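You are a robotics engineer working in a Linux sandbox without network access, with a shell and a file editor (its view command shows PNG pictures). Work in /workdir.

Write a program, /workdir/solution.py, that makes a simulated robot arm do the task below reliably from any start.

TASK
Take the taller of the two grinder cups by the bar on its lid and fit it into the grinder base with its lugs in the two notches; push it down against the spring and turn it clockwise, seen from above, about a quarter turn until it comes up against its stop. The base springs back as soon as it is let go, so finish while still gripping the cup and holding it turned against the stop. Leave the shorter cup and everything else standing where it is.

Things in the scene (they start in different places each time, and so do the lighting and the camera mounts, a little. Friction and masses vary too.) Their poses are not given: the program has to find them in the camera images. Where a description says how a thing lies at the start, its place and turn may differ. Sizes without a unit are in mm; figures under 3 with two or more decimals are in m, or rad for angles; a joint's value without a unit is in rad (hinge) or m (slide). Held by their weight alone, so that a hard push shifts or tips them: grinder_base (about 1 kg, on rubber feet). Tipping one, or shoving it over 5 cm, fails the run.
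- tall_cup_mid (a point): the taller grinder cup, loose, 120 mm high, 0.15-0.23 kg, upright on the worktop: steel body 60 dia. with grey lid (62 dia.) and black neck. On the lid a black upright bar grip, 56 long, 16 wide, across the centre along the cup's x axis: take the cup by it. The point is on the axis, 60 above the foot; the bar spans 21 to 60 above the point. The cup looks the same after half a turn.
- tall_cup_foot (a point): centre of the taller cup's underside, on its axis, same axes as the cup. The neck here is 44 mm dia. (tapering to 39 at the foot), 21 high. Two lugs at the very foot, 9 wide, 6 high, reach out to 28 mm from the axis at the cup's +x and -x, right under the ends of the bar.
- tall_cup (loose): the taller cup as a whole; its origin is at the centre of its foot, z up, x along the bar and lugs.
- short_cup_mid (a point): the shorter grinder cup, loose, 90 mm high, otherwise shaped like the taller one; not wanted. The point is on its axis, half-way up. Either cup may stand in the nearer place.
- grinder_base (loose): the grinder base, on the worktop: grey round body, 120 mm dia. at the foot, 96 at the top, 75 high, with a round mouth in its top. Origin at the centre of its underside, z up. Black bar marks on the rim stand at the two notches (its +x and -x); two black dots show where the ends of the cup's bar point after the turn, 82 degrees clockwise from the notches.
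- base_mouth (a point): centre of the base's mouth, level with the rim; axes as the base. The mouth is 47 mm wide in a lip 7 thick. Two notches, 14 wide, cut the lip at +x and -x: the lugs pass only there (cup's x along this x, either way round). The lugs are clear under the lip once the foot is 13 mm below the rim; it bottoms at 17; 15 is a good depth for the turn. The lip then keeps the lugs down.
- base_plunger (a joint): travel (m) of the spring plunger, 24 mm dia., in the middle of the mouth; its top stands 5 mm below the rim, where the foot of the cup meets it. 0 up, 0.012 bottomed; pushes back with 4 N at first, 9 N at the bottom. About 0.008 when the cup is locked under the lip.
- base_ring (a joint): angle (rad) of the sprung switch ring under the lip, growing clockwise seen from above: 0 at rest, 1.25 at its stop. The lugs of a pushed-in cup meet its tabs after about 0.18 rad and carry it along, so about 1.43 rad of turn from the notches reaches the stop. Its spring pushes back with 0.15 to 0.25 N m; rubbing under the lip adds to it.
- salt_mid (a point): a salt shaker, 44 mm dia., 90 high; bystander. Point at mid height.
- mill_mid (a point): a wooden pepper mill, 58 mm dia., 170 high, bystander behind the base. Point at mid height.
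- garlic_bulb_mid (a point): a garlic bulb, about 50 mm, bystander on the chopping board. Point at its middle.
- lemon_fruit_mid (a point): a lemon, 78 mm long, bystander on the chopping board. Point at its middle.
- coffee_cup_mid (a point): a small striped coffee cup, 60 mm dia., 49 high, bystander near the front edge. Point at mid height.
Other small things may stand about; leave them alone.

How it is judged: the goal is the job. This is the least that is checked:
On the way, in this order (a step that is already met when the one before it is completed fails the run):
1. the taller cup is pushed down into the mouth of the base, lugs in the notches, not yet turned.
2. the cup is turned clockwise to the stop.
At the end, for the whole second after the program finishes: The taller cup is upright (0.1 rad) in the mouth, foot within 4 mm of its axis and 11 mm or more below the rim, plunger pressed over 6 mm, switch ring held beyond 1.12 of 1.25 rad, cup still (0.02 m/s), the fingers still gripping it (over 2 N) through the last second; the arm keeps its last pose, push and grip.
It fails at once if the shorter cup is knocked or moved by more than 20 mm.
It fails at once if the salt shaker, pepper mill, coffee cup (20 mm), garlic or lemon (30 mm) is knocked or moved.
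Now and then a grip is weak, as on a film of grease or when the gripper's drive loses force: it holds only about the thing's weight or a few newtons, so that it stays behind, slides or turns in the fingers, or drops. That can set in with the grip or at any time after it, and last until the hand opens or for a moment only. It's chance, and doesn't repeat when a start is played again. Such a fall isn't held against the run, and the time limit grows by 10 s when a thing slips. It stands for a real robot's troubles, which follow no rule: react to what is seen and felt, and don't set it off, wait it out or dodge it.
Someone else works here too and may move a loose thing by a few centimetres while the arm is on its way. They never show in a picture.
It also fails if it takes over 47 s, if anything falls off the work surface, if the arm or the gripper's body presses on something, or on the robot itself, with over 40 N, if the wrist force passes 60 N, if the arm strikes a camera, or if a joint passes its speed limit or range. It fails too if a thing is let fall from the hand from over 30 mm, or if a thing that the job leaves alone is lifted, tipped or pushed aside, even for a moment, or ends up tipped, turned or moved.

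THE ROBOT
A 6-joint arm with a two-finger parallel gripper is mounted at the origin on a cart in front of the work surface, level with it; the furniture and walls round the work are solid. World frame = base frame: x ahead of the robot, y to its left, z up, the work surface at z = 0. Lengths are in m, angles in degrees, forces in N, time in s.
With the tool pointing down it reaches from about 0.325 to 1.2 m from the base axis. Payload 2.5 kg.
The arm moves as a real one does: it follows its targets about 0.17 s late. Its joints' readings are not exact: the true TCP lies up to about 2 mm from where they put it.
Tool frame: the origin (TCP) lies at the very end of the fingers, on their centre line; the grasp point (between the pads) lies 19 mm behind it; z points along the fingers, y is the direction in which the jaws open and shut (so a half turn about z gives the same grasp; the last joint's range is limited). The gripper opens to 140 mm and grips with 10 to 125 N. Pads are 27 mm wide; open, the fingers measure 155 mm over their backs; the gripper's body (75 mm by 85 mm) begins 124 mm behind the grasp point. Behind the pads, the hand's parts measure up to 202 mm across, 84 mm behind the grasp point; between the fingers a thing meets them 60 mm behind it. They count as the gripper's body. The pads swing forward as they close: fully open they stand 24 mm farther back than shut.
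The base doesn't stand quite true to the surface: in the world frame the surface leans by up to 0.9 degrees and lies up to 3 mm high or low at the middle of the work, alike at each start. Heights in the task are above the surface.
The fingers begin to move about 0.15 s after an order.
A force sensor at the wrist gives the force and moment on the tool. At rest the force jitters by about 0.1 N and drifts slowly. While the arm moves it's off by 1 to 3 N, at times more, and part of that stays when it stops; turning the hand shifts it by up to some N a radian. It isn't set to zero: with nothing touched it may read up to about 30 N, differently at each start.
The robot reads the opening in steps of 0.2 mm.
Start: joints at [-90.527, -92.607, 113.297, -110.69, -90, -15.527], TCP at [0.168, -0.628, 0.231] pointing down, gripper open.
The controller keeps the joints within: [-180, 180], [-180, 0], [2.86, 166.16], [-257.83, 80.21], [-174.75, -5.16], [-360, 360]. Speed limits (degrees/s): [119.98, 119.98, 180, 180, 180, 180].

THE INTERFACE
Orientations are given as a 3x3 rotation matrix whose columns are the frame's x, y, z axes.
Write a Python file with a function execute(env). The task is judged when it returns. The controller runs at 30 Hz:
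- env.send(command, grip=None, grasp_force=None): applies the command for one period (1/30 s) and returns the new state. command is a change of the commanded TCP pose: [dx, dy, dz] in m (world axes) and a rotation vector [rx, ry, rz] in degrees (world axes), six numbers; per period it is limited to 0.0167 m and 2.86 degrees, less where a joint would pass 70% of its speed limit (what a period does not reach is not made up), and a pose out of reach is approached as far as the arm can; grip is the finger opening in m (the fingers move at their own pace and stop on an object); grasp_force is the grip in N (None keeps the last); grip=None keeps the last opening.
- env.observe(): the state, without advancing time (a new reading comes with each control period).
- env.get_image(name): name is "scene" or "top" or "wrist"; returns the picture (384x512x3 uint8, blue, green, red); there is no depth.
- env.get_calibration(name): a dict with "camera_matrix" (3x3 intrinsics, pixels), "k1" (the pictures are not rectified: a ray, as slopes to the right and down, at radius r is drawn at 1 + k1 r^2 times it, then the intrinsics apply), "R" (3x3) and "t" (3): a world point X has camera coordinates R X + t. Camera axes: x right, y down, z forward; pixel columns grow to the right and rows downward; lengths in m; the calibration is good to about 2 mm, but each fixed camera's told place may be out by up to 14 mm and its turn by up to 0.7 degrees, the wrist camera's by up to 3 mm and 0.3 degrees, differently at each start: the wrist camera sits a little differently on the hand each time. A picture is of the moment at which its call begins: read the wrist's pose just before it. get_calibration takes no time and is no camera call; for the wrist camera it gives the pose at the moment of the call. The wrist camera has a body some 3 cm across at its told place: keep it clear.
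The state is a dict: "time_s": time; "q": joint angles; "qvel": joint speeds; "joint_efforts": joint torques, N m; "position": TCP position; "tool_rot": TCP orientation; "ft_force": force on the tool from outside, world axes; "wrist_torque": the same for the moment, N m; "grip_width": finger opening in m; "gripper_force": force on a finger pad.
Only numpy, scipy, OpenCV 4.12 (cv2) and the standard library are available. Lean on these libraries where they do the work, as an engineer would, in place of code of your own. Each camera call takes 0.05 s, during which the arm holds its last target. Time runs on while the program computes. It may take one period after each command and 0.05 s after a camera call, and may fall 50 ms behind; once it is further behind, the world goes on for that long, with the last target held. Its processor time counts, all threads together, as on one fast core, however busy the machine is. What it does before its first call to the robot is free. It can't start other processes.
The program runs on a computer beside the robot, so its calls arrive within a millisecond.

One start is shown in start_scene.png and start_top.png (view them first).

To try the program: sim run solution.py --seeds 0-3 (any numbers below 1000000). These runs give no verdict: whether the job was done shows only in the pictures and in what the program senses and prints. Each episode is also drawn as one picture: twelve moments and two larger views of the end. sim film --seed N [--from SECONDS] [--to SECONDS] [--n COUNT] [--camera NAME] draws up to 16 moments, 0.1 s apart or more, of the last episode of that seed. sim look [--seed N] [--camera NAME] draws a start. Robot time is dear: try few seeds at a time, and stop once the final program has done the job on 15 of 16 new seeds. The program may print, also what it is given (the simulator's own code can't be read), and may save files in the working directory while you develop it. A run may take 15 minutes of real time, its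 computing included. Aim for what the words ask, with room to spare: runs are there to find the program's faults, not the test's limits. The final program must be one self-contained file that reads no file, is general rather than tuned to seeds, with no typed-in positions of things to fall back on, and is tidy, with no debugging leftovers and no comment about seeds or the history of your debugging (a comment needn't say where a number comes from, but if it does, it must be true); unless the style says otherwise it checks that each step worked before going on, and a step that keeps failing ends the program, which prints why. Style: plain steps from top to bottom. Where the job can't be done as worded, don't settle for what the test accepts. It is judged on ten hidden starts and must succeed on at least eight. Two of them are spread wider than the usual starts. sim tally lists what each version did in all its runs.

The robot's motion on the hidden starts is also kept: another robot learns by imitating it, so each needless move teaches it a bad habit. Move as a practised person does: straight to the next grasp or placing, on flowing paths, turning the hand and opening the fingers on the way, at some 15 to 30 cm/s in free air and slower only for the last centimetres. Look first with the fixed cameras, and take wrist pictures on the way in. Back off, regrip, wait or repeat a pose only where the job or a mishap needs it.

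View /workdir/start_scene.png

View /workdir/start_top.png

```bash
cd /workdir; ls -la; sim --help; sim run --help; sim look --help; nproc; python3 -c "import cv2,scipy;print(cv2.__version__,scipy.__version__)"
```

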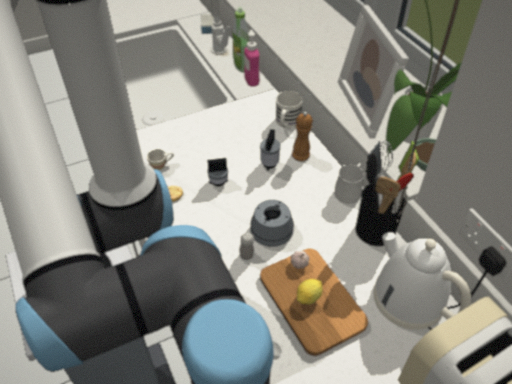

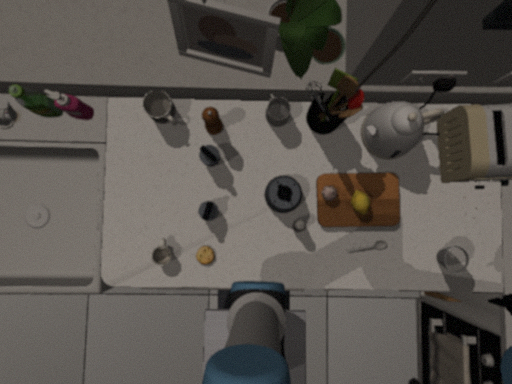

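```text
total 652
drwxr-xr-x  3 agent agent   4096 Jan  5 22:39 .
drwxr-xr-x 23 root  root    4096 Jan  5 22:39 ..
drwxr-xr-x  2 agent agent   4096 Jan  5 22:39 pics
-rw-r--r--  1 agent agent 323938 Jan  1  1970 start_scene.png
-rw-r--r--  1 agent agent 327493 Jan  1  1970 start_top.png
usage: sim [-h] {run,look,film,tally} ...

positional arguments:
  {run,look,film,tally}

options:
  -h, --help            show this help message and exit
usage: sim run [-h] [--seeds SEEDS] [--film] program

positional arguments:
  program

options:
  -h, --help     show this help message and exit
  --seeds SEEDS
  --film
usage: sim look [-h] [--seed SEED] [--camera CAMERA]

options:
  -h, --help       show this help message and exit
  --seed SEED
  --camera CAMERA
4
4.12.0 1.16.1
```

```bash
cd /workdir; mkdir -p data; cat > probe.py <<'E'
import numpy as np, cv2, pickle, time
def execute(env):
    d={}
    s=env.observe()
    for n in ("scene","top","wrist"):
        d[n]=(env.get_calibration(n),env.get_image(n))
    d['s']=s
    np.set_printoptions(precision=4,suppress=True)
    print(s)
    for n in ("scene","top","wrist"):
        c=d[n][0]; print(n,c, -np.array(c['R']).T@np.array(c['t']))
    pickle.dump(d,open('/workdir/data/p_%d.pkl'%(time.time()*1000),'wb'))
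E
time sim run probe.py --seeds 0-1; ls data pics; sim tally
```

```text
seed 0: ran (1.45 s)
  peaks (forces smoothed over 0.04 s; joint_speed as a share of its limit): {'wrist_N': 0.03, 'joint_speed': 0.0}
  printed:
    {'time_s': 0.0, 'q': array([ -90.5285,  -92.6078,  113.2989, -110.6893,  -90.0003,  -15.5303]), 'qvel': array([ 0.0533, -0.0248, -0.0799, -0.0547, -0.0585,  0.0026]), 'joint_efforts': array([  0.8251, -40.9298, -44.5204,  -4.2576,   0.0133,   0.0084]), 'position': array([ 0.1682, -0.6278,  0.2312]), 'tool_rot': array([[ 0.2588, -0.9659, -0.    ],
           [-0.9659, -0.2588,  0.    ],
           [-0.    , -0.    , -1.    ]]), 'ft_force': array([  3.8982,   7.5762, -12.6955]), 'wrist_torque': array([ 0.2612, -0.0131,  0.0732]), 'gripper_force': 0.0, 'grip_width': 0.13991900000000002}
    scene {'camera_matrix': array([[524.6932,   0.    , 259.8479],
           [  0.    , 524.6932, 192.4831],
           [  0.    ,   0.    ,   1.    ]]), 'k1': -0.014880062760304347, 'R': array([[ 0.8844, -0.4654, -0.0341],
           [-0.3631, -0.6404, -0.6768],
           [ 0.2932,  0.611 , -0.7353]]), 't': array([-0.4539,  0.2384,  1.3249])} [ 0.0996 -0.8681  1.1201]
    top {'camera_matrix': array([[439.2658,   0.    , 259.2449],
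           [  0.    , 439.2658, 189.8448],
           [  0.    ,   0.    ,   1.    ]]), 'k1': 0.05828503045734153, 'R': array([[-0.0029, -0.9999,  0.0112],
           [-0.9984,  0.0023, -0.0567],
           [ 0.0567, -0.0114, -0.9983]]), 't': array([0.0213, 0.5482, 1.3648])} [0.47   0.0355 1.3934]
    wrist {'camera_matrix': array([[306.9842,   0.    , 257.3979],
           [  0.    , 306.9842, 190.1367],
           [  0.    ,   0.    ,   1.    ]]), 'k1': 0.001637780373016642, 'R': array([[-0.9662, -0.2579, -0.0001],
           [-0.2519,  0.9434,  0.2157],
           [-0.0555,  0.2084, -0.9765]]), 't': array([-0.0192,  0.6073,  0.5996])} [ 0.1677 -0.7028  0.4545]
seed 1: ran (1.45 s)
  peaks (forces smoothed over 0.04 s; joint_speed as a share of its limit): {'wrist_N': 0.03, 'joint_speed': 0.0}
  printed:
    {'time_s': 0.0, 'q': array([ -90.5271,  -92.6065,  113.2969, -110.6907,  -89.9999,  -15.5264]), 'qvel': array([-0.0126,  0.0217, -0.0658, -0.019 ,  0.125 ,  0.0858]), 'joint_efforts': array([  0.8296, -40.9574, -44.51  ,  -4.2545,   0.0365,   0.0196]), 'position': array([ 0.1682, -0.6279,  0.2312]), 'tool_rot': array([[ 0.2588, -0.9659,  0.    ],
           [-0.9659, -0.2588, -0.    ],
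           [ 0.    , -0.    , -1.    ]]), 'ft_force': array([ 1.1514, -7.1628, -3.2721]), 'wrist_torque': array([ 0.0257, -0.0025,  0.0261]), 'gripper_force': 0.0, 'grip_width': 0.13991900000000002}
    scene {'camera_matrix': array([[524.6932,   0.    , 259.8479],
           [  0.    , 524.6932, 192.4831],
           [  0.    ,   0.    ,   1.    ]]), 'k1': -0.014880062760304347, 'R': array([[ 0.8892, -0.4575, -0.0078],
           [-0.3396, -0.6484, -0.6814],
           [ 0.3067,  0.6085, -0.7319]]), 't': array([-0.4849,  0.2505,  1.295 ])} [ 0.1191 -0.8474  1.1147]
    top {'camera_matrix': array([[439.2658,   0.    , 259.2449],
           [  0.    , 439.2658, 189.8448],
           [  0.    ,   0.    ,   1.    ]]), 'k1': 0.05828503045734153, 'R': array([[-0.0189, -0.9998,  0.0109],
           [-0.9993,  0.0186, -0.033 ],
           [ 0.0328, -0.0115, -0.9994]]), 't': array([0.0214, 0.5046, 1.3671])} [0.4598 0.0278 1.3827]
    wrist {'camera_matrix': array([[306.9842,   0.    , 257.3979],
           [  0.    , 306.9842, 190.1367],
           [  0.    ,   0.    ,   1.    ]]), 'k1': 0.001637780373016642, 'R': array([[-0.9662, -0.2579, -0.0001],
           [-0.2519,  0.9434,  0.2157],
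           [-0.0555,  0.2084, -0.9765]]), 't': array([-0.0192,  0.6073,  0.5996])} [ 0.1677 -0.7028  0.4545]
2 run
data:
p_1799214912273.pkl
p_1799214912281.pkl

pics:
version 1, probe.py: 2 runs, on seeds 0-1; peak wrist force 0 N, highest fall 0 mm, largest shift of a thing to be left alone 1 mm
The program as it stands hasn't run.

real	0m6.720s
user	0m0.028s
sys	0m0.007s
```

```bash
cd /workdir; for s in 0 1 2 3 4 5 6 7 8 9 10 11; do sim look --seed $s --camera top; sim look --seed $s --camera scene; done; sim look --seed 0 --camera wrist; ls pics
```

```text
picture: /workdir/pics/look_1.png
picture: /workdir/pics/look_2.png
picture: /workdir/pics/look_3.png
picture: /workdir/pics/look_4.png
picture: /workdir/pics/look_5.png
picture: /workdir/pics/look_6.png
picture: /workdir/pics/look_7.png
picture: /workdir/pics/look_8.png
picture: /workdir/pics/look_9.png
picture: /workdir/pics/look_10.png
picture: /workdir/pics/look_11.png
picture: /workdir/pics/look_12.png
picture: /workdir/pics/look_13.png
picture: /workdir/pics/look_14.png
picture: /workdir/pics/look_15.png
picture: /workdir/pics/look_16.png
picture: /workdir/pics/look_17.png
picture: /workdir/pics/look_18.png
picture: /workdir/pics/look_19.png
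picture: /workdir/pics/look_20.png
picture: /workdir/pics/look_21.png
picture: /workdir/pics/look_22.png
picture: /workdir/pics/look_23.png
picture: /workdir/pics/look_24.png
picture: /workdir/pics/look_25.png
look_1.png
look_10.png
look_11.png
look_12.png
look_13.png
look_14.png
look_15.png
look_16.png
look_17.png
look_18.png
look_19.png
look_2.png
look_20.png
look_21.png
look_22.png
look_23.png
look_24.png
look_25.png
look_3.png
look_4.png
look_5.png
look_6.png
look_7.png
look_8.png
look_9.png
```

```bash
cd /workdir; python3 -c "
import cv2,numpy as np
T=[cv2.imread(f'pics/look_{2*i+1}.png') for i in range(12)];S=[cv2.imread(f'pics/look_{2*i+2}.png') for i in range(12)]
print(T[0].shape)
f=lambda L,n:np.vstack([np.hstack(L[i:i+n]) for i in range(0,len(L),n)])
k=T[0].shape[1]/512
c=lambda a,y0,y1,x0,x1:cv2.resize(a[int(y0*k):int(y1*k),int(x0*k):int(x1*k)],None,fx=2/k,fy=2/k,interpolation=cv2.INTER_CUBIC)
cv2.imwrite('pics/T.png',f([c(a,80,300,100,420) for a in T],3));cv2.imwrite('pics/S.png',f([c(a,80,320,120,380) for a in S],4))"
```

View /workdir/pics/T.png

View /workdir/pics/S.png

View /workdir/pics/look_25.png

```text
(384, 512, 3)
```

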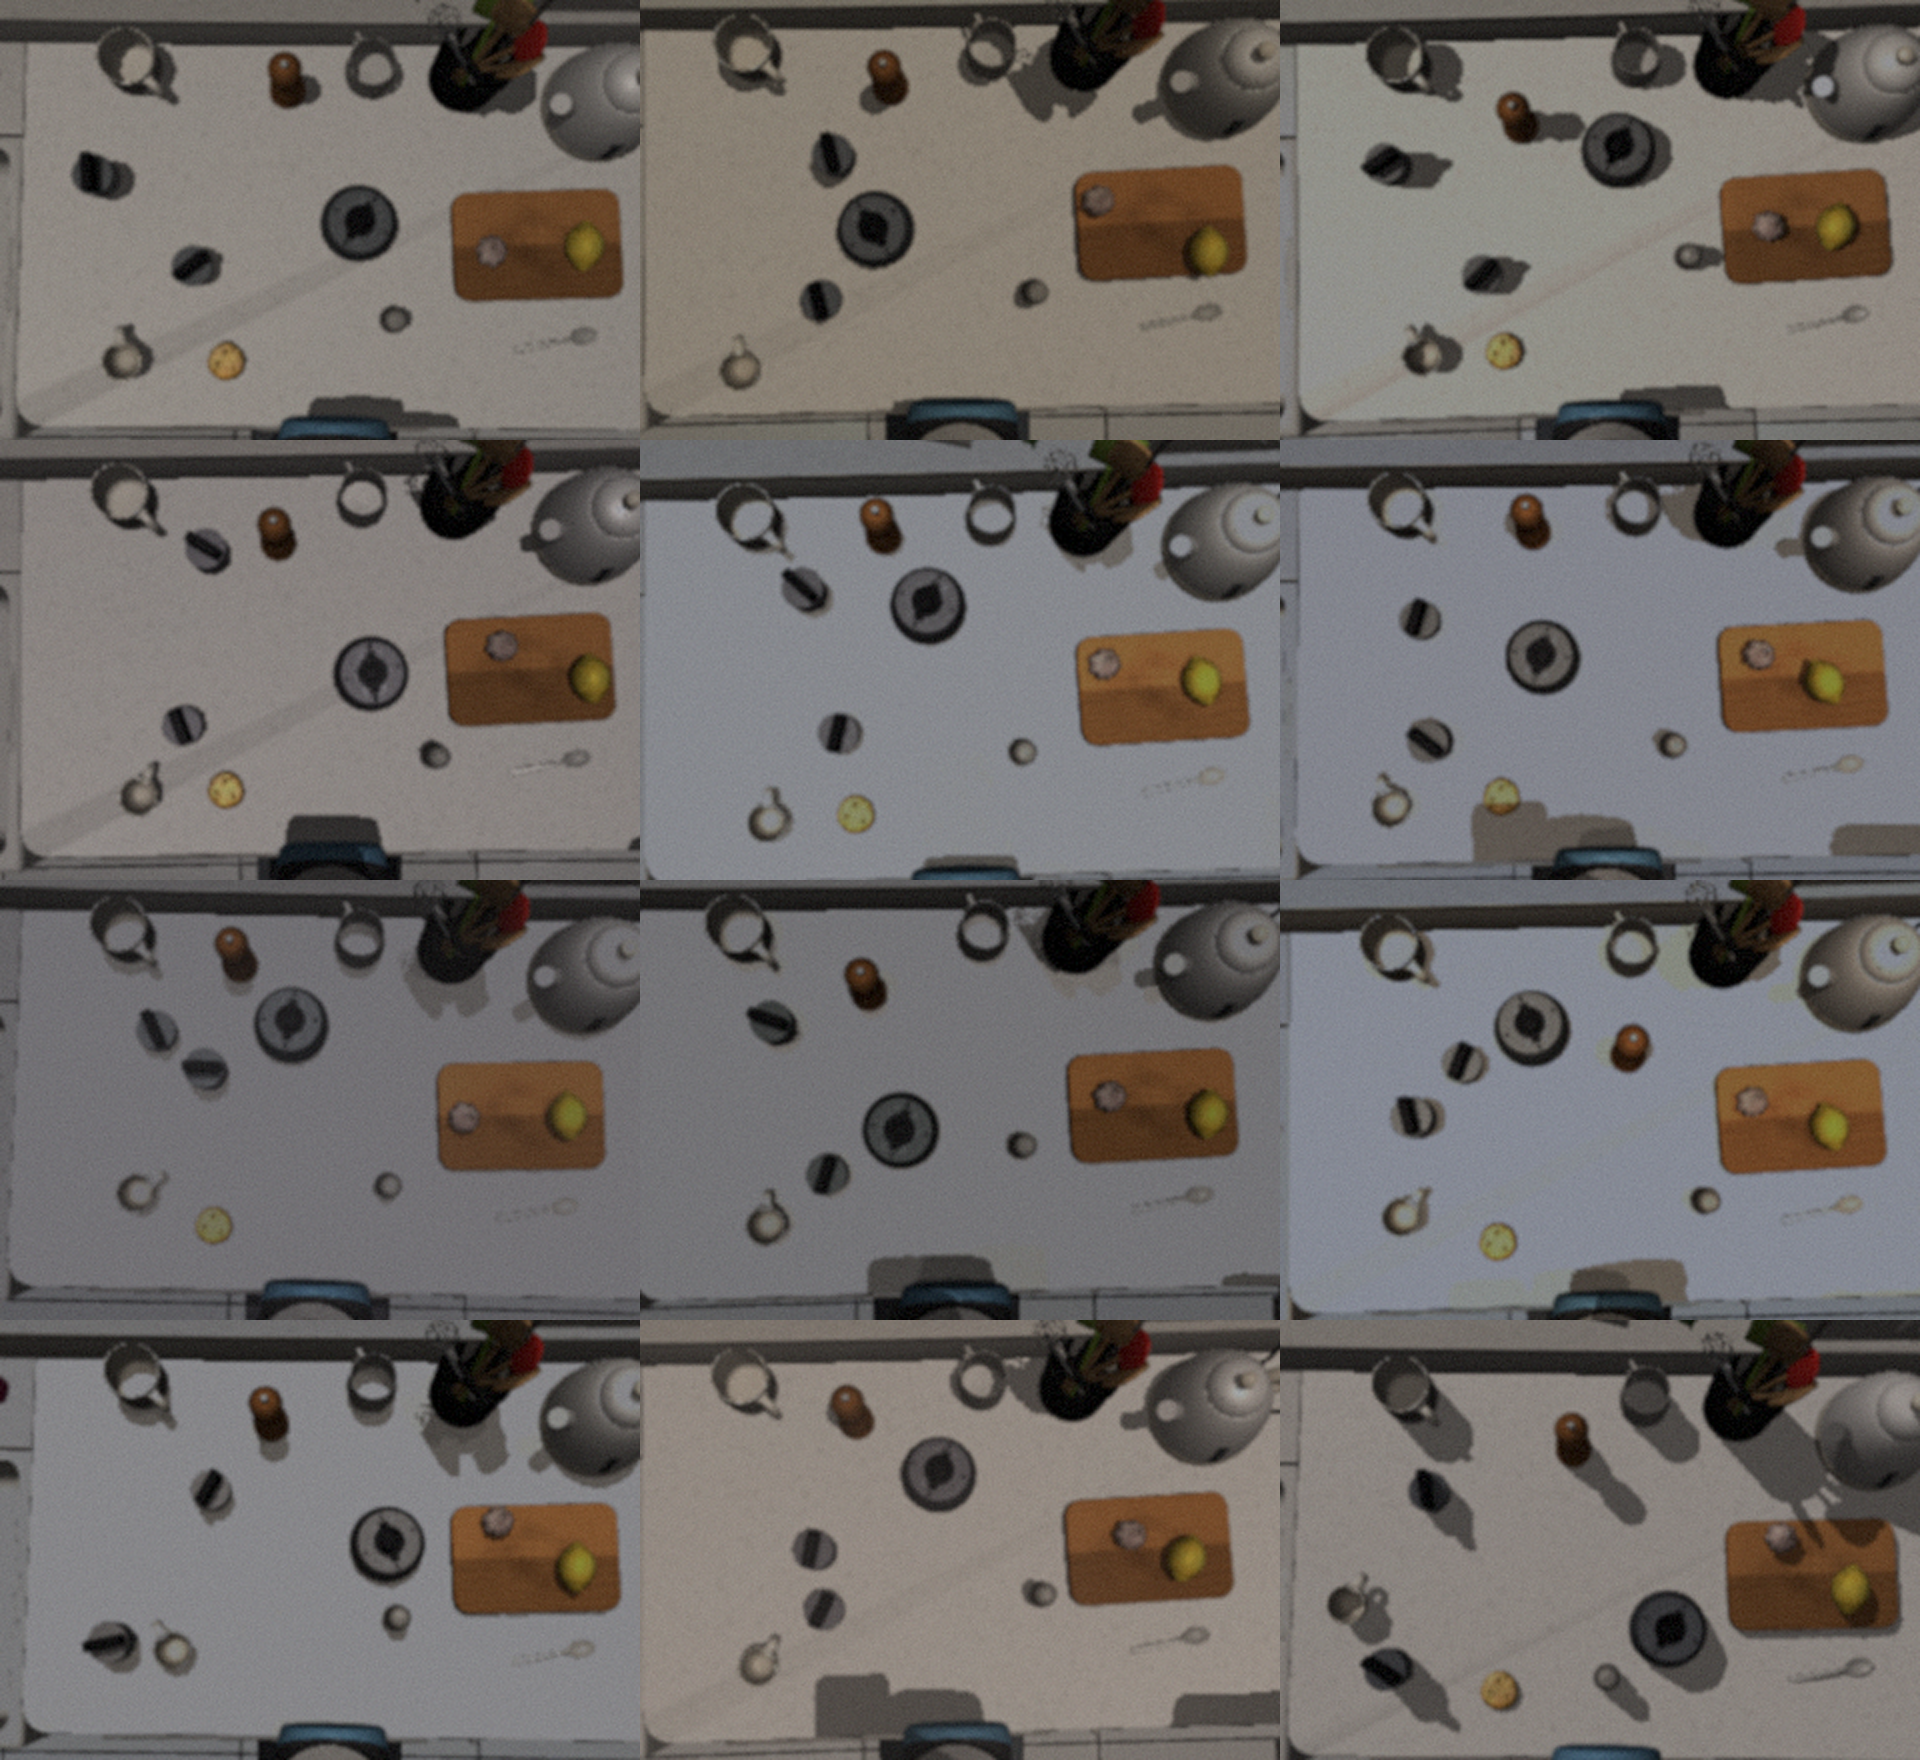

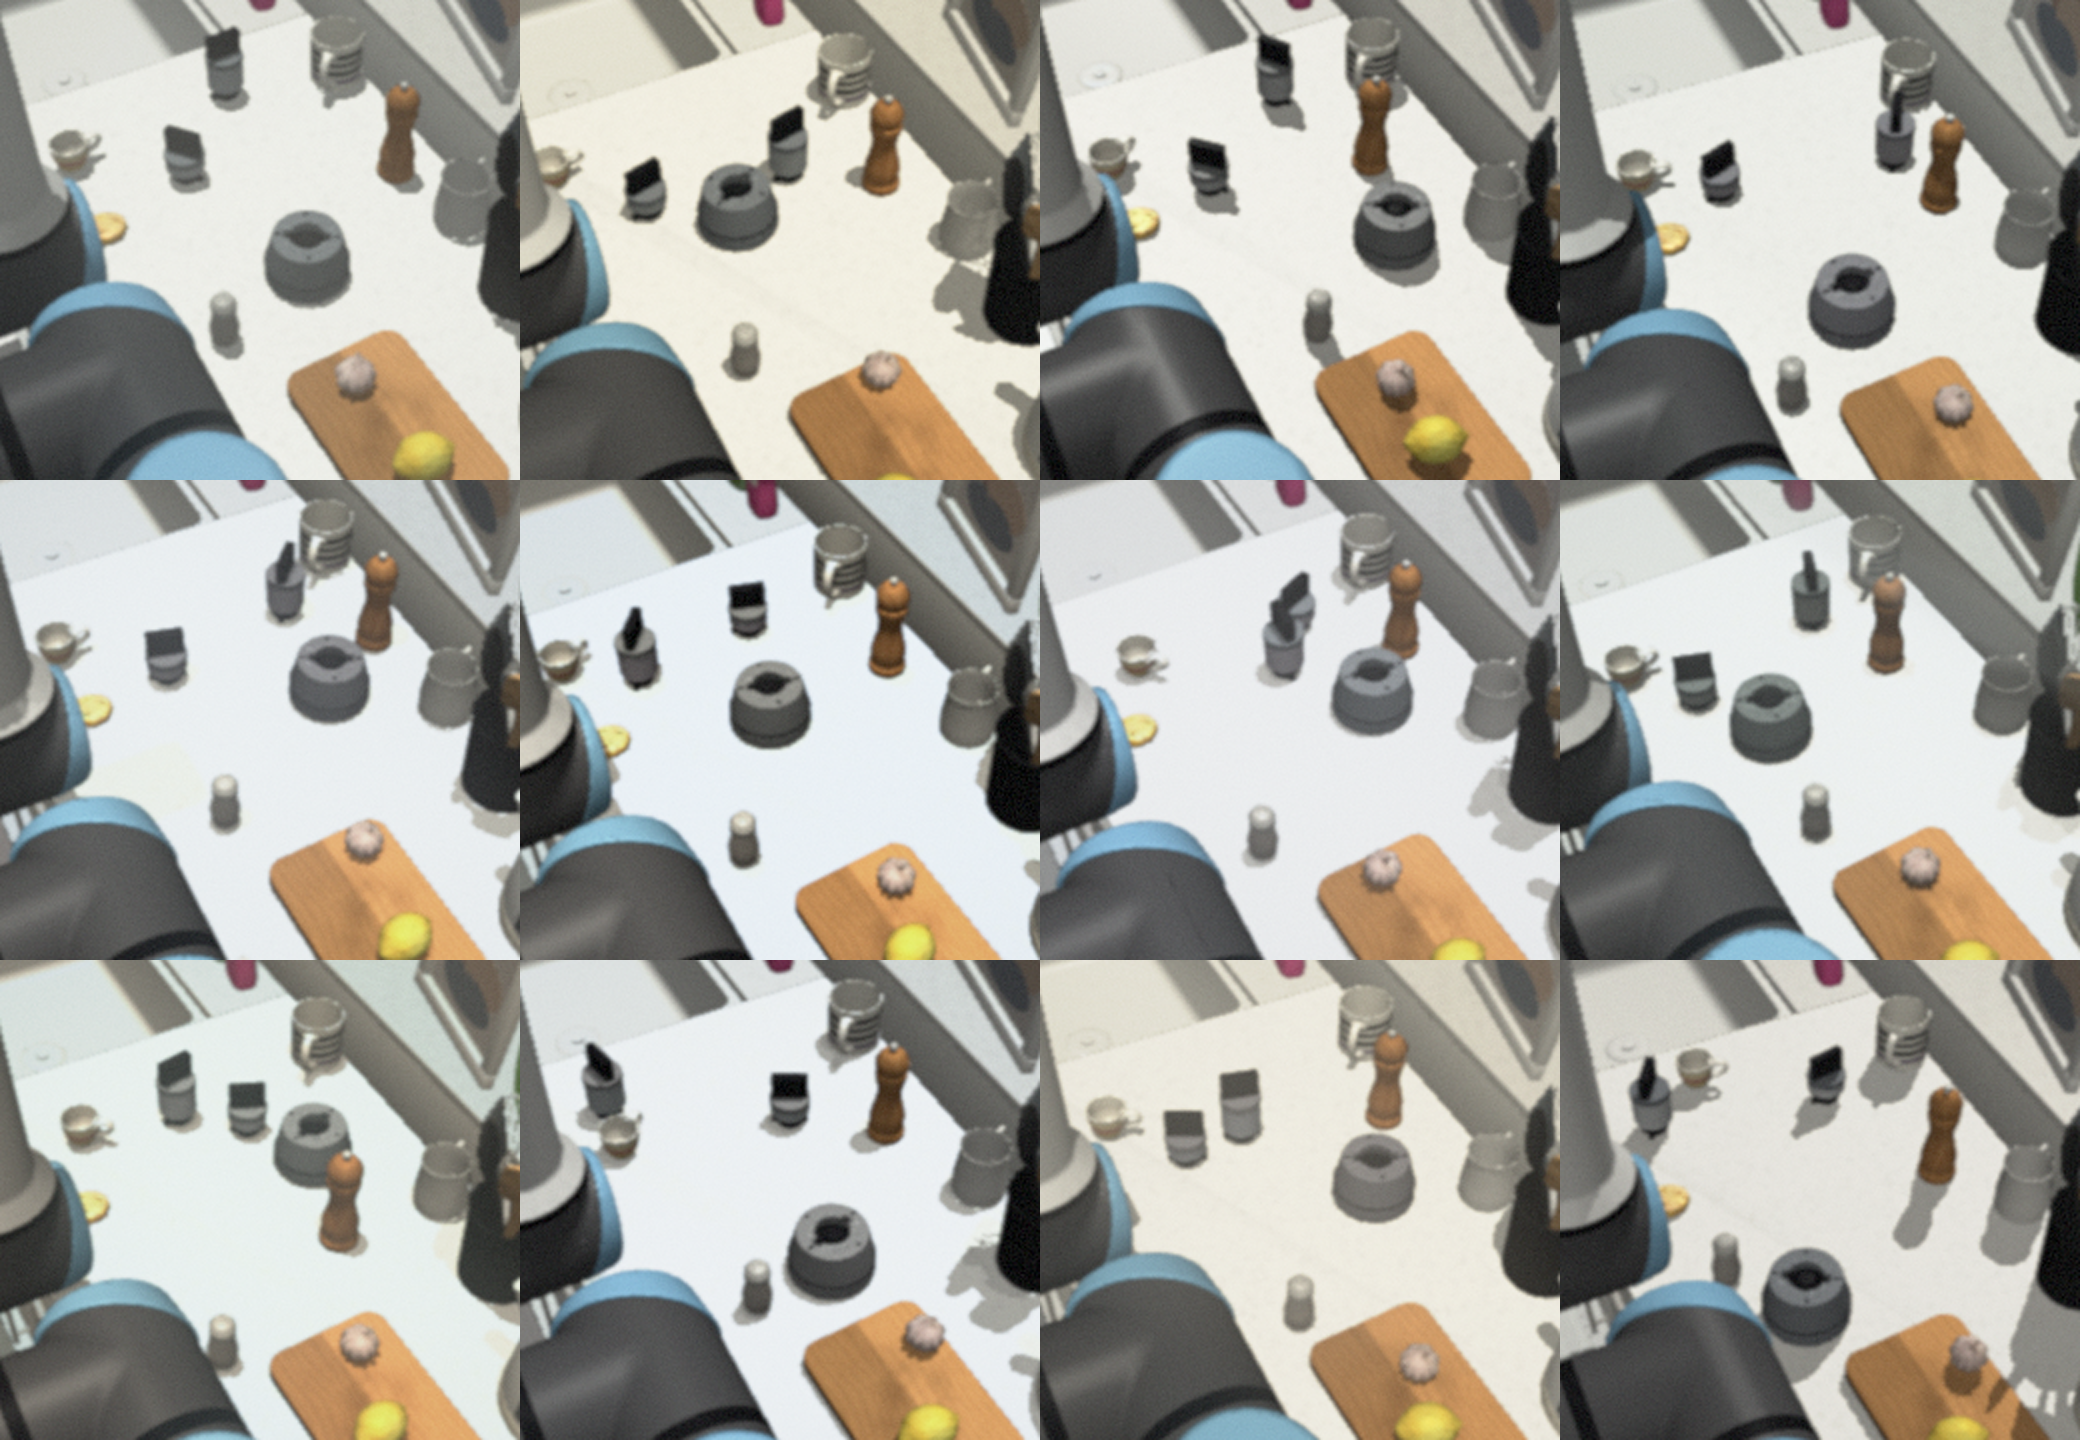

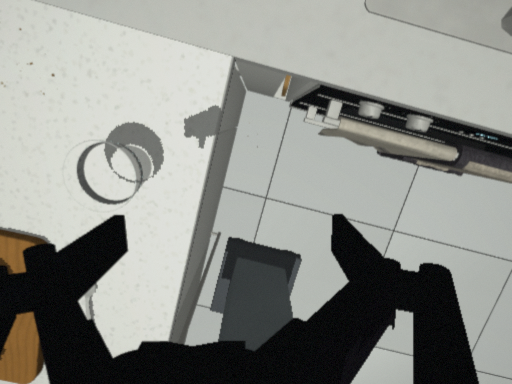

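```bash
cd /workdir; rm data/*; cat > probe.py <<'E'
import pickle
def execute(env):
    pickle.dump({n:(env.get_calibration(n),env.get_image(n)) for n in ("scene","top")},open('/workdir/data/last.pkl','wb'))
E
for s in 0 1 2 3 4 5 6 7 8 9 10 11; do sim run probe.py --seeds $s >/dev/null; mv data/last.pkl data/fix_$s.pkl; done; ls data
```

```text
fix_0.pkl
fix_1.pkl
fix_10.pkl
fix_11.pkl
fix_2.pkl
fix_3.pkl
fix_4.pkl
fix_5.pkl
fix_6.pkl
fix_7.pkl
fix_8.pkl
fix_9.pkl
```

```bash
cd /workdir; cat > vis0.py <<'E'
import numpy as np, cv2
from scipy.spatial.transform import Rotation
TALL, SHORT, RIM = 0.120, 0.090, 0.075
def circle(r, z, n=24):
    a = np.linspace(0, 2*np.pi, n, endpoint=False)
    return np.c_[r*np.cos(a), r*np.sin(a), np.full(n, z)]
def rect(hx, hy, z):
    return np.array([[hx, hy, z], [-hx, hy, z], [-hx, -hy, z], [hx, -hy, z]])
def cup_parts(h):
    lid = h-0.039
    return [(np.r_[circle(.020,0),circle(.022,.021)],30),(np.r_[circle(.030,.021),circle(.031,lid)],85),
            (circle(.031,lid),115),(np.r_[rect(.028,.008,lid),rect(.028,.008,h)],20)]
BASE=[(np.r_[circle(.06,.002),circle(.06,.015),circle(.048,RIM)],65),(circle(.048,RIM),120),(circle(.0235,RIM),25),(rect(.030,.007,RIM),25),(rect(.045,.002,RIM),25)]
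def place(P, pose):
    c,s=np.cos(pose[3]),np.sin(pose[3])
    return P@np.array([[c,s,0],[-s,c,0],[0,0,1]])+pose[:3]
class View:
    def __init__(s, cal, img):
        s.K=np.array(cal['camera_matrix']);s.k1=cal['k1'];s.R=np.array(cal['R']);s.t=np.array(cal['t'])
        s.eye=-s.R.T@s.t; s.img=img; s.grey=img.max(2).astype(np.float32)
    def project(s,P):
        c=P@s.R.T+s.t; r=c[...,:2]/c[...,2:]
        return r*(1+s.k1*(r*r).sum(-1,keepdims=True))*s.K[0,0]+s.K[:2,2]
    def lift(s,px,z):
        r=cv2.undistortPoints(np.float64(px).reshape(1,1,2),s.K,np.array([s.k1,0,0,0])).ravel()
        d=s.R.T@np.r_[r,1]; return s.eye+d*(z-s.eye[2])/d[2]
def sketch(v, things, margin=2):
    polys=[(v.project(place(P,pose)),g) for parts,pose in things for P,g in parts]
    al=np.vstack([p for p,_ in polys]); lo=np.floor(al.min(0)).astype(int)-margin; sz=np.ceil(al.max(0)).astype(int)+margin+1-lo
    im=np.full((sz[1]*3,sz[0]*3),200,np.uint8)
    for p,g in polys: cv2.fillConvexPoly(im,cv2.convexHull(np.int32(np.round((p-lo)*3+1))),g)
    return cv2.GaussianBlur(np.float32(cv2.resize(im,tuple(sz),interpolation=cv2.INTER_AREA)),(0,0),.7),lo
def match(v, things, reach):
    t,lo=sketch(v,things)
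    r=int(reach*v.K[0,0]/np.linalg.norm(things[0][1][:3]-v.eye))+1
    a=np.maximum(lo-r,0); b=np.maximum(lo+t.shape[::-1]+r,0)
    w=v.grey[a[1]:b[1],a[0]:b[0]]
    if w.shape[0]<t.shape[0] or w.shape[1]<t.shape[1]: return -1,np.zeros(2)
    _,sc,_,at=cv2.minMaxLoc(cv2.matchTemplate(w,t,cv2.TM_CCOEFF_NORMED))
    return sc,a+at-lo
def search(v,parts,pose,reach,yaws):
    sc,sh,yaw=max((match(v,[(parts,np.r_[pose[:3],y])],reach)+(y,) for y in yaws),key=lambda m:m[0])
    top=pose[:3]+[0,0,.075]
    return sc,np.r_[v.lift(v.project(top)+sh,top[2])[:2],pose[2],yaw]
ALL=np.radians(np.arange(-90,90,15))
def survey(top,scene,verbose=False):
    g=top.grey
    dog=cv2.GaussianBlur(g,(0,0),3)/cv2.GaussianBlur(g,(0,0),15)
    ys,xs=np.nonzero((dog==cv2.erode(dog,np.ones((15,15))))&(dog<.75))
    C=[]
    for p in zip(xs,ys):
        X=top.lift(p,.085)
        if .2<X[0]<.88 and -.4<X[1]<.55: C.append(np.r_[X[:2],0,0])
    B=sorted([search(top,BASE,c,.02,ALL[::2]) for c in C],key=lambda m:-m[0])
    U=sorted([search(top,cup_parts(.105),c,.015,ALL) for c in C],key=lambda m:-m[0])
    base=B[0][1]
    sb,b2=search(scene,BASE,base,.05,[base[3]])
    if verbose:
        print(len(C),'base',[round(b[0],2) for b in B[:3]],base,sb,b2-base)
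        for s,u in U[:5]:
            r=[search(scene,cup_parts(h),u+b2-base,.025,u[3]+np.radians([-10,0,10])) for h in(TALL,SHORT)]
            print('  ',round(s,2),u,[(round(a,2),(b-u-b2+base)[:2]) for a,b in r])
    return base,U
if __name__=='__main__':
    import pickle,time
    np.set_printoptions(precision=3,suppress=True)
    for i in range(12):
        d=pickle.load(open(f'data/fix_{i}.pkl','rb'));t=time.process_time();print(i,end=' ')
        survey(View(*d['top']),View(*d['scene']),True);print(time.process_time()-t)
E
python3 vis0.py
```

```text
0 29 base [0.96, 0.65, 0.6] [ 0.544 -0.041  0.    -0.524] 0.9751356840133667 [-0.005  0.007  0.     0.   ]
   0.94 [ 0.479  0.205  0.    -1.047] [(0.9, array([-0.013, -0.022])), (0.91, array([-0.003,  0.007]))]
   0.87 [0.616 0.36  0.    0.262] [(0.86, array([-0.005, -0.003])), (0.82, array([0.01 , 0.036]))]
   0.76 [ 0.263  0.53   0.    -1.571] [(0.42, array([0.026, 0.02 ])), (0.42, array([0.03 , 0.012]))]
   0.75 [ 0.749  0.063  0.    -1.571] [(0.59, array([ 0.003, -0.001])), (0.66, array([-0.002, -0.014]))]
   0.75 [ 0.401 -0.091  0.    -1.309] [(0.49, array([-0.01, -0.02])), (0.7, array([-0.009, -0.013]))]
0.2906573619999999
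1 33 base [0.97, 0.6, 0.57] [0.493 0.144 0.    0.524] 0.8663231134414673 [ 0.014 -0.016  0.     0.   ]
   0.97 [0.385 0.224 0.    0.262] [(0.83, array([-0.009, -0.031])), (0.93, array([0., 0.]))]
   0.91 [0.603 0.201 0.    0.262] [(0.9, array([-0.002, -0.004])), (0.84, array([0.014, 0.028]))]
   0.79 [0.283 0.347 0.    0.524] [(0.3, array([-0.035, -0.025])), (0.33, array([-0.035, -0.025]))]
   0.78 [ 0.394 -0.088  0.    -0.785] [(0.48, array([-0.015, -0.027])), (0.56, array([-0.013, -0.028]))]
   0.76 [ 0.243  0.541  0.    -1.571] [(0.47, array([ 0.022, -0.012])), (0.46, array([0.031, 0.017]))]
0.287601931
2 30 base [0.88, 0.66, 0.66] [ 0.646 -0.027  0.    -0.524] 0.8997166156768799 [-0.015  0.012  0.     0.   ]
   0.87 [ 0.629  0.333  0.    -1.047] [(0.9, array([-0.005, -0.003])), (0.86, array([0.012, 0.034]))]
   0.85 [ 0.454  0.186  0.    -1.047] [(0.9, array([-0.011, -0.027])), (0.88, array([-0.001,  0.005]))]
   0.78 [0.691 0.125 0.    0.   ] [(0.57, array([-0.007, -0.006])), (0.65, array([-0.009, -0.01 ]))]
   0.76 [ 0.468 -0.137  0.    -1.309] [(0.61, array([-0.012, -0.029])), (0.68, array([-0.006, -0.018]))]
   0.75 [ 0.203  0.089  0.    -0.785] [(0.31, array([-0.029, -0.016])), (0.33, array([0.017, 0.003]))]
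0.2607939910000001
3 31 base [0.95, 0.57, 0.56] [ 0.502 -0.08   0.     0.   ] 0.9750562310218811 [-0.002  0.008  0.     0.   ]
   0.97 [0.424 0.21  0.    0.262] [(0.85, array([-0.013, -0.035])), (0.93, array([-0.006, -0.007]))]
   0.94 [0.693 0.169 0.    1.047] [(0.74, array([-0.009, -0.011])), (0.76, array([-0.007, -0.007]))]
   0.78 [0.71  0.063 0.    1.047] [(0.73, array([-0.006, -0.011])), (0.77, array([-0.003, -0.012]))]
   0.78 [ 0.249  0.519  0.    -1.571] [(0.44, array([0.027, 0.005])), (0.42, array([0.033, 0.03 ]))]
   0.73 [ 0.755  0.53   0.    -1.047] [(0.47, array([-0.012, -0.027])), (0.57, array([-0.,  0.]))]
0.26771410299999987
4 28 base [0.97, 0.59, 0.56] [ 0.63   0.046  0.    -0.524] 0.8814727663993835 [0. 0. 0. 0.]
   0.98 [ 0.441  0.184  0.    -0.262] [(0.87, array([-0.017, -0.027])), (0.93, array([-0.008, -0.005]))]
   0.94 [0.654 0.228 0.    0.785] [(0.82, array([-0.007, -0.007])), (0.75, array([-0.005,  0.003]))]
   0.8 [0.736 0.11  0.    1.047] [(0.58, array([ 0.   , -0.005])), (0.56, array([ 0.   , -0.005]))]
   0.76 [ 0.248  0.535  0.    -1.571] [(0.47, array([ 0.006, -0.046])), (0.45, array([ 0.013, -0.034]))]
   0.74 [ 0.746  0.535  0.    -1.047] [(0.46, array([-0.009, -0.002])), (0.54, array([0.001, 0.019]))]
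0.246573755
5 33 base [0.94, 0.57, 0.57] [0.54  0.093 0.    0.   ] 0.9666615724563599 [-0.004 -0.002  0.     0.   ]
   0.97 [ 0.602  0.278  0.    -0.262] [(0.81, array([-0.016, -0.033])), (0.93, array([-0.007, -0.007]))]
   0.95 [0.412 0.265 0.    0.785] [(0.95, array([-0.005, -0.012])), (0.84, array([0.004, 0.017]))]
   0.8 [0.739 0.107 0.    1.309] [(0.63, array([-0.002, -0.009])), (0.63, array([-0.002, -0.014]))]
   0.76 [ 0.254  0.525  0.    -1.571] [(0.5, array([0.026, 0.002])), (0.47, array([0.034, 0.026]))]
   0.74 [ 0.4   -0.094  0.     0.262] [(0.49, array([ 0.002, -0.036])), (0.63, array([-0.003, -0.033]))]
0.28196230899999986
6 29 base [0.95, 0.54, 0.52] [0.642 0.041 0.    0.   ] 0.8774557113647461 [0.005 0.02  0.    0.   ]
   0.96 [0.617 0.246 0.    0.524] [(0.75, array([-0.016, -0.032])), (0.79, array([-0.002, -0.004]))]
   0.95 [ 0.561  0.169  0.    -1.571] [(0.69, array([ 0.001, -0.005])), (0.65, array([ 0.003, -0.001]))]
   0.8 [0.728 0.126 0.    1.309] [(0.52, array([ 0.008, -0.004])), (0.6, array([ 0.01, -0.  ]))]
   0.75 [ 0.751  0.536  0.    -1.047] [(0.45, array([ 0.   , -0.007])), (0.51, array([0.011, 0.014]))]
   0.74 [ 0.246  0.517  0.    -1.571] [(0.46, array([ 0.02 , -0.022])), (0.44, array([0.03 , 0.023]))]
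0.24608135500000028
7 28 base [0.96, 0.57, 0.57] [ 0.478  0.073  0.    -0.524] 0.9781618714332581 [-0.01   0.006  0.     0.   ]
   0.98 [ 0.412  0.182  0.    -0.262] [(0.85, array([-0.009, -0.027])), (0.93, array([-0.002, -0.004]))]
   0.95 [0.639 0.259 0.    1.309] [(0.95, array([-0.002, -0.01 ])), (0.85, array([ 0.   , -0.006]))]
   0.78 [ 0.683  0.119  0.    -1.571] [(0.75, array([ 0.006, -0.013])), (0.78, array([ 0.006, -0.013]))]
   0.74 [ 0.253  0.52   0.    -1.571] [(0.37, array([0.034, 0.026])), (0.31, array([0.034, 0.026]))]
   0.74 [ 0.251  0.534  0.    -1.571] [(0.3, array([0.034, 0.026])), (0.24, array([0.034, 0.026]))]
0.24988216600000035
8 29 base [0.95, 0.6, 0.56] [0.658 0.095 0.    0.524] 0.8254365921020508 [ 0.01  -0.005  0.     0.   ]
   0.96 [ 0.6    0.199  0.    -0.524] [(0.85, array([-0.011, -0.028])), (0.92, array([ 0.003, -0.001]))]
   0.92 [0.518 0.275 0.    0.262] [(0.94, array([-0.001, -0.01 ])), (0.85, array([0.011, 0.025]))]
   0.76 [ 0.249  0.528  0.    -1.571] [(0.13, array([0.034, 0.027])), (0.04, array([0.034, 0.027]))]
   0.74 [ 0.602 -0.058  0.    -1.309] [(0.58, array([ 0.01 , -0.009])), (0.69, array([ 0.006, -0.015]))]
   0.74 [ 0.757  0.534  0.    -1.047] [(0.46, array([-0.002, -0.019])), (0.54, array([0.009, 0.002]))]
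0.25898610999999994
9 27 base [0.92, 0.63, 0.6] [ 0.539 -0.082  0.     0.524] 0.9715320467948914 [-0.017  0.013  0.     0.   ]
   0.95 [ 0.613  0.195  0.    -0.524] [(0.84, array([-0.011, -0.028])), (0.91, array([ 0.003, -0.001]))]
   0.9 [ 0.38   0.34   0.    -1.571] [(0.89, array([-0.003,  0.001])), (0.86, array([0.006, 0.033]))]
   0.79 [ 0.415 -0.085  0.     0.262] [(0.5, array([-0.005, -0.033])), (0.67, array([-0.005, -0.033]))]
   0.79 [0.721 0.105 0.    1.047] [(0.7, array([ 0.006, -0.008])), (0.72, array([ 0.006, -0.008]))]
   0.74 [ 0.772  0.545  0.    -1.047] [(0.5, array([0., 0.])), (0.52, array([0.011, 0.022]))]
0.24051178299999965
10 31 base [0.98, 0.58, 0.56] [ 0.632  0.018  0.    -0.524] 0.9615647196769714 [0.015 0.014 0.    0.   ]
   0.98 [ 0.516  0.215  0.    -0.262] [(0.95, array([-0.002, -0.004])), (0.84, array([0.008, 0.026]))]
   0.97 [ 0.425  0.202  0.    -0.524] [(0.85, array([-0.015, -0.029])), (0.95, array([-0.007, -0.001]))]
   0.8 [0.718 0.149 0.    1.309] [(0.61, array([ 0.001, -0.011])), (0.72, array([ 0.004, -0.012]))]
   0.77 [ 0.436 -0.127  0.     0.785] [(0.51, array([-0.003, -0.012])), (0.66, array([-0.003, -0.012]))]
   0.74 [ 0.757  0.545  0.    -1.047] [(0.41, array([-0.002, -0.012])), (0.45, array([0.011, 0.015]))]
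0.27450661600000004
11 31 base [0.89, 0.64, 0.62] [ 0.401 -0.1    0.    -0.524] 0.8652510643005371 [ 0.003 -0.005  0.     0.   ]
   0.9 [0.603 0.266 0.    0.262] [(0.81, array([-0.016, -0.033])), (0.91, array([-0.004, -0.008]))]
   0.89 [0.338 0.323 0.    1.047] [(0.89, array([-0.004, -0.012])), (0.86, array([0.003, 0.018]))]
   0.77 [ 0.676  0.048  0.    -0.262] [(0.62, array([-0.02, -0.03])), (0.68, array([-0.02, -0.03]))]
   0.75 [ 0.404 -0.097  0.    -0.524] [(0.49, array([ 0.005, -0.037])), (0.39, array([-0.001,  0.004]))]
   0.74 [ 0.739  0.539  0.    -1.309] [(0.38, array([-0.013, -0.02 ])), (0.44, array([-0.006, -0.004]))]
0.2759842760000004
```

```bash
cd /workdir; sed '/^if __name__/,$d' vis0.py > proto.py; cat >> proto.py <<'E'
import pickle
def wrap(a,p=np.pi): return (a+p/2)%p-p/2
def execute(env):
    np.set_printoptions(precision=4,suppress=True)
    log=[]
    def view(n):
        s=env.observe();c=env.get_calibration(n);i=env.get_image(n);log.append((n,c,i,s));return View(c,i)
    base,U=survey(view('top'),view('scene'))
    cup=max(U[:2],key=lambda u:u[1][0])[1]
    s=env.observe();cmd=np.r_[s['position'],np.arctan2(s['tool_rot'][1,0],s['tool_rot'][0,0])]
    def go(g,T,grip=None):
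        a=cmd.copy();n=int(T*30)
        for i in range(1,n+7):
            u=min(i/n,1);u=u*u*(3-2*u);d=a+(np.array(g)-a)*u-cmd;cmd[:]+=d
            s=env.send([*d[:3],0,0,np.degrees(d[3])],grip,60)
        print(round(s['time_s'],2),cmd,s['position'],s['ft_force'],s['grip_width'],s['gripper_force'])
    go([.5,-.2,.26,-.5],2.2,.06);view('wrist')
    go([cup[0],cup[1]-.15,.24,cup[3]],1.7)
    sc,cup=search(view('wrist'),cup_parts(TALL),cup,.06,ALL);print(sc,cup)
    for z in (.2,.15):
        go([*cup[:2],z,cup[3]],.9)
        sc,cup=search(view('wrist'),cup_parts(TALL),cup,.02,cup[3]+np.radians(np.arange(-10,11,2)));print(sc,cup)
    go([*cup[:2],.088,cup[3]],.8);view('wrist')
    go([*cup[:2],.088,cup[3]],.8,0);view('wrist')
    go([*cup[:2],.21,cup[3]],.9);view('wrist')
    for dy in (.14,.09,.05,0):
        go([base[0],base[1]+dy,.19+dy*.15,base[3]],1.2 if dy>.1 else .5)
        sc,b=search(view('wrist'),BASE,base,.04,base[3]+np.radians(np.arange(-20,21,4)));print(sc,b)
        if dy>.06: base=b
    pickle.dump(log,open('/workdir/data/last.pkl','wb'))
E
for s in 0 2; do sim run proto.py --seeds $s; mv data/last.pkl data/pro_$s.pkl; done
python3 -c "
import pickle,cv2,numpy as np
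for s in (0,2):
    L=[l[2] for l in pickle.load(open(f'data/pro_{s}.pkl','rb'))[1:]]
    cv2.imwrite(f'pics/W{s}.png',np.vstack([np.hstack(L[i:i+4]) for i in (0,4,8)]))"
```

View /workdir/pics/W0.png

View /workdir/pics/W2.png

```text
seed 0: ran (15.24 s, 0.19 s of it while the program computed)
  peaks (forces smoothed over 0.04 s; joint_speed as a share of its limit): {'wrist_N': 3.7, 'joint_speed': 0.33}
  printed:
    2.69 [ 0.5  -0.2   0.26 -0.5 ] [ 0.4992 -0.201   0.26  ] [  2.2828   7.5033 -12.8287] 0.059998 0.0
    4.64 [0.616  0.21   0.24   0.2618] [0.6156 0.2084 0.2401] [  1.8079   6.3064 -12.819 ] 0.059998 0.0
    0.8862084150314331 [0.6058 0.3544 0.     0.    ]
    5.79 [0.6058 0.3544 0.2    0.    ] [0.6058 0.3527 0.2004] [  1.6893   6.4153 -12.5185] 0.059998 0.0
    0.8857221007347107 [0.607  0.3579 0.     0.    ]
    6.94 [0.607  0.3579 0.15   0.    ] [0.6068 0.3578 0.1505] [  1.5859   6.6204 -12.7051] 0.059998 0.0
    0.8717678785324097 [0.608  0.3579 0.     0.0698]
    7.99 [0.608  0.3579 0.088  0.0698] [0.6078 0.3578 0.0888] [  1.1686   6.0979 -12.8955] 0.059998 0.0
    9.04 [0.608  0.3579 0.088  0.0698] [0.6082 0.358  0.0883] [  1.8944   6.833  -10.5915] 0.013511 59.72410798072815
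    10.19 [0.608  0.3579 0.21   0.0698] [0.608  0.3579 0.2086] [  1.4747   6.7614 -14.0472] 0.013511 59.36760127544403
    11.64 [ 0.5437  0.0987  0.211  -0.5236] [0.5441 0.1005 0.2109] [  2.1067   6.5295 -13.7823] 0.013511 59.36066150665283
    0.8380926251411438 [ 0.5381 -0.0398  0.     -0.5934]
    12.39 [ 0.5381  0.0502  0.2035 -0.5934] [0.5381 0.0517 0.2036] [  2.0474   7.259  -14.7522] 0.013511 59.359692335128784
    0.8074406981468201 [ 0.5374 -0.0408  0.     -0.5934]
    13.14 [ 0.5374  0.0092  0.1975 -0.5934] [0.5373 0.0105 0.1975] [  2.5337   6.8145 -14.4482] 0.013511 59.359057545661926
    0.6562085747718811 [ 0.5377 -0.0423  0.     -0.5934]
    13.89 [ 0.5374 -0.0408  0.19   -0.5934] [ 0.5373 -0.0392  0.1901] [  2.3147   7.0138 -14.6203] 0.013511 59.35914158821106
    0.6086381673812866 [ 0.5374 -0.0408  0.     -0.5934]
seed 0 drawn, picture: /workdir/pics/film_15_0.png
1 run
seed 2: stopped at 7.69 s: the force at the wrist passed 60 N (7.69 s, 0.18 s of it while the program computed)
  peaks (forces smoothed over 0.04 s; joint_speed as a share of its limit): {'wrist_N': 66.23, 'joint_speed': 0.39}; upsets: ['tall_cup was moved 19 mm at 6.4 s']
  printed:
    2.68 [ 0.5  -0.2   0.26 -0.5 ] [ 0.4993 -0.201   0.26  ] [ -0.4632  -2.2452 -10.9387] 0.059998 0.0
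    4.63 [ 0.629   0.1832  0.24   -1.0472] [0.6285 0.1818 0.2401] [ -0.207   -2.4737 -10.6005] 0.059998 0.0
    0.6026393175125122 [0.6805 0.3373 0.     0.5236]
    5.78 [0.6805 0.3373 0.2    0.5236] [0.6798 0.3355 0.2004] [ -0.3142  -1.7985 -10.6775] 0.059998 0.0
    0.07720156759023666 [0.6628 0.3328 0.     0.5934]
    6.93 [0.6628 0.3328 0.15   0.5934] [0.6629 0.3329 0.1505] [ -0.4113  -2.1698 -10.7204] 0.059998 0.0
    0.38808923959732056 [0.6456 0.3284 0.     0.5585]
seed 2 drawn, picture: /workdir/pics/film_16_2.png
1 run
mv: cannot stat 'data/last.pkl': No such file or directory
Traceback (most recent call last):
  File "<string>", line 4, in <module>
    L=[l[2] for l in pickle.load(open(f'data/pro_{s}.pkl','rb'))[1:]]
                                 ~~~~^^^^^^^^^^^^^^^^^^^^^^^^^^
FileNotFoundError: [Errno 2] No such file or directory: 'data/pro_2.pkl'
```

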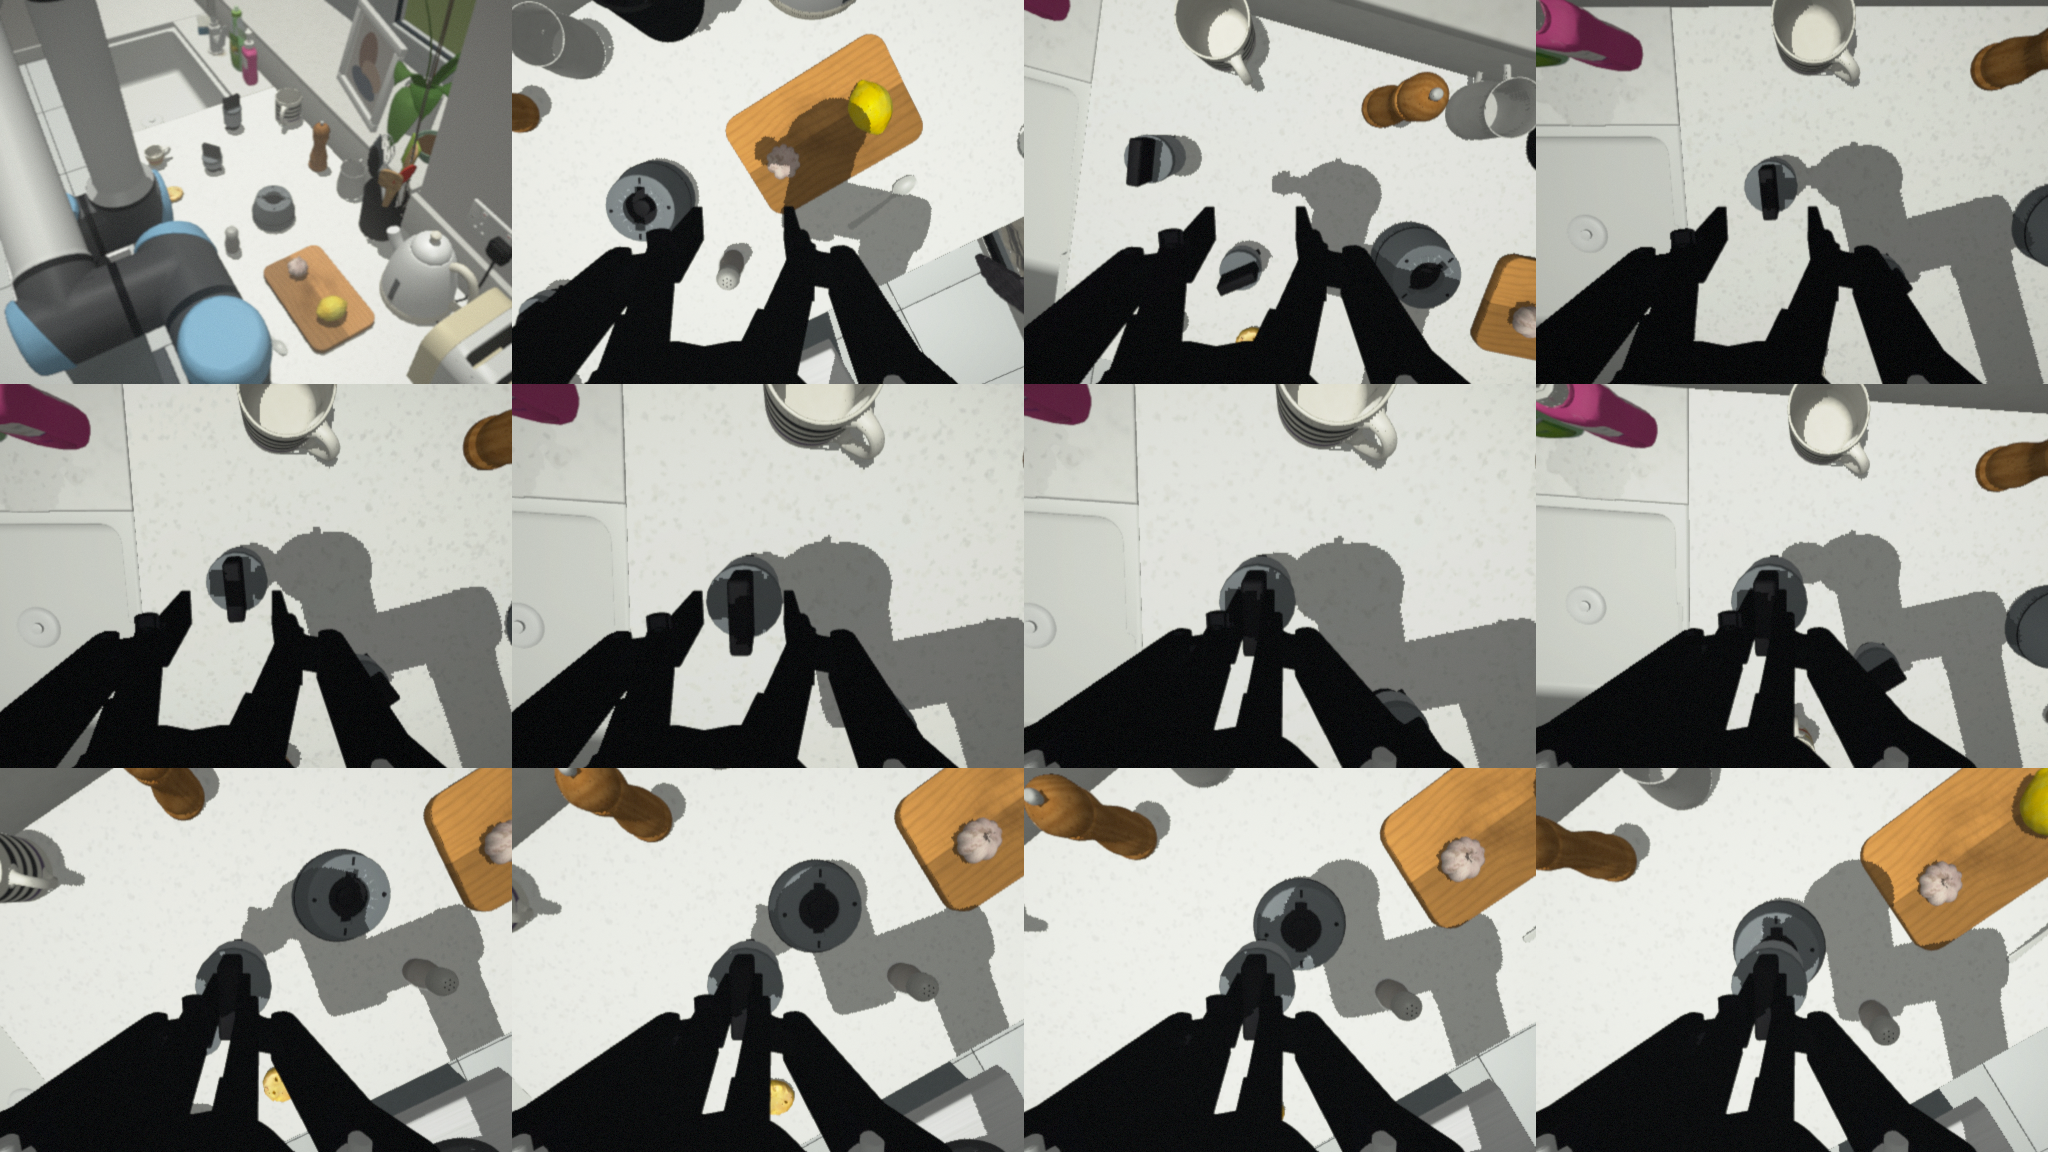

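```text
The path /workdir/pics/W2.png does not exist. Please provide a valid path.
```

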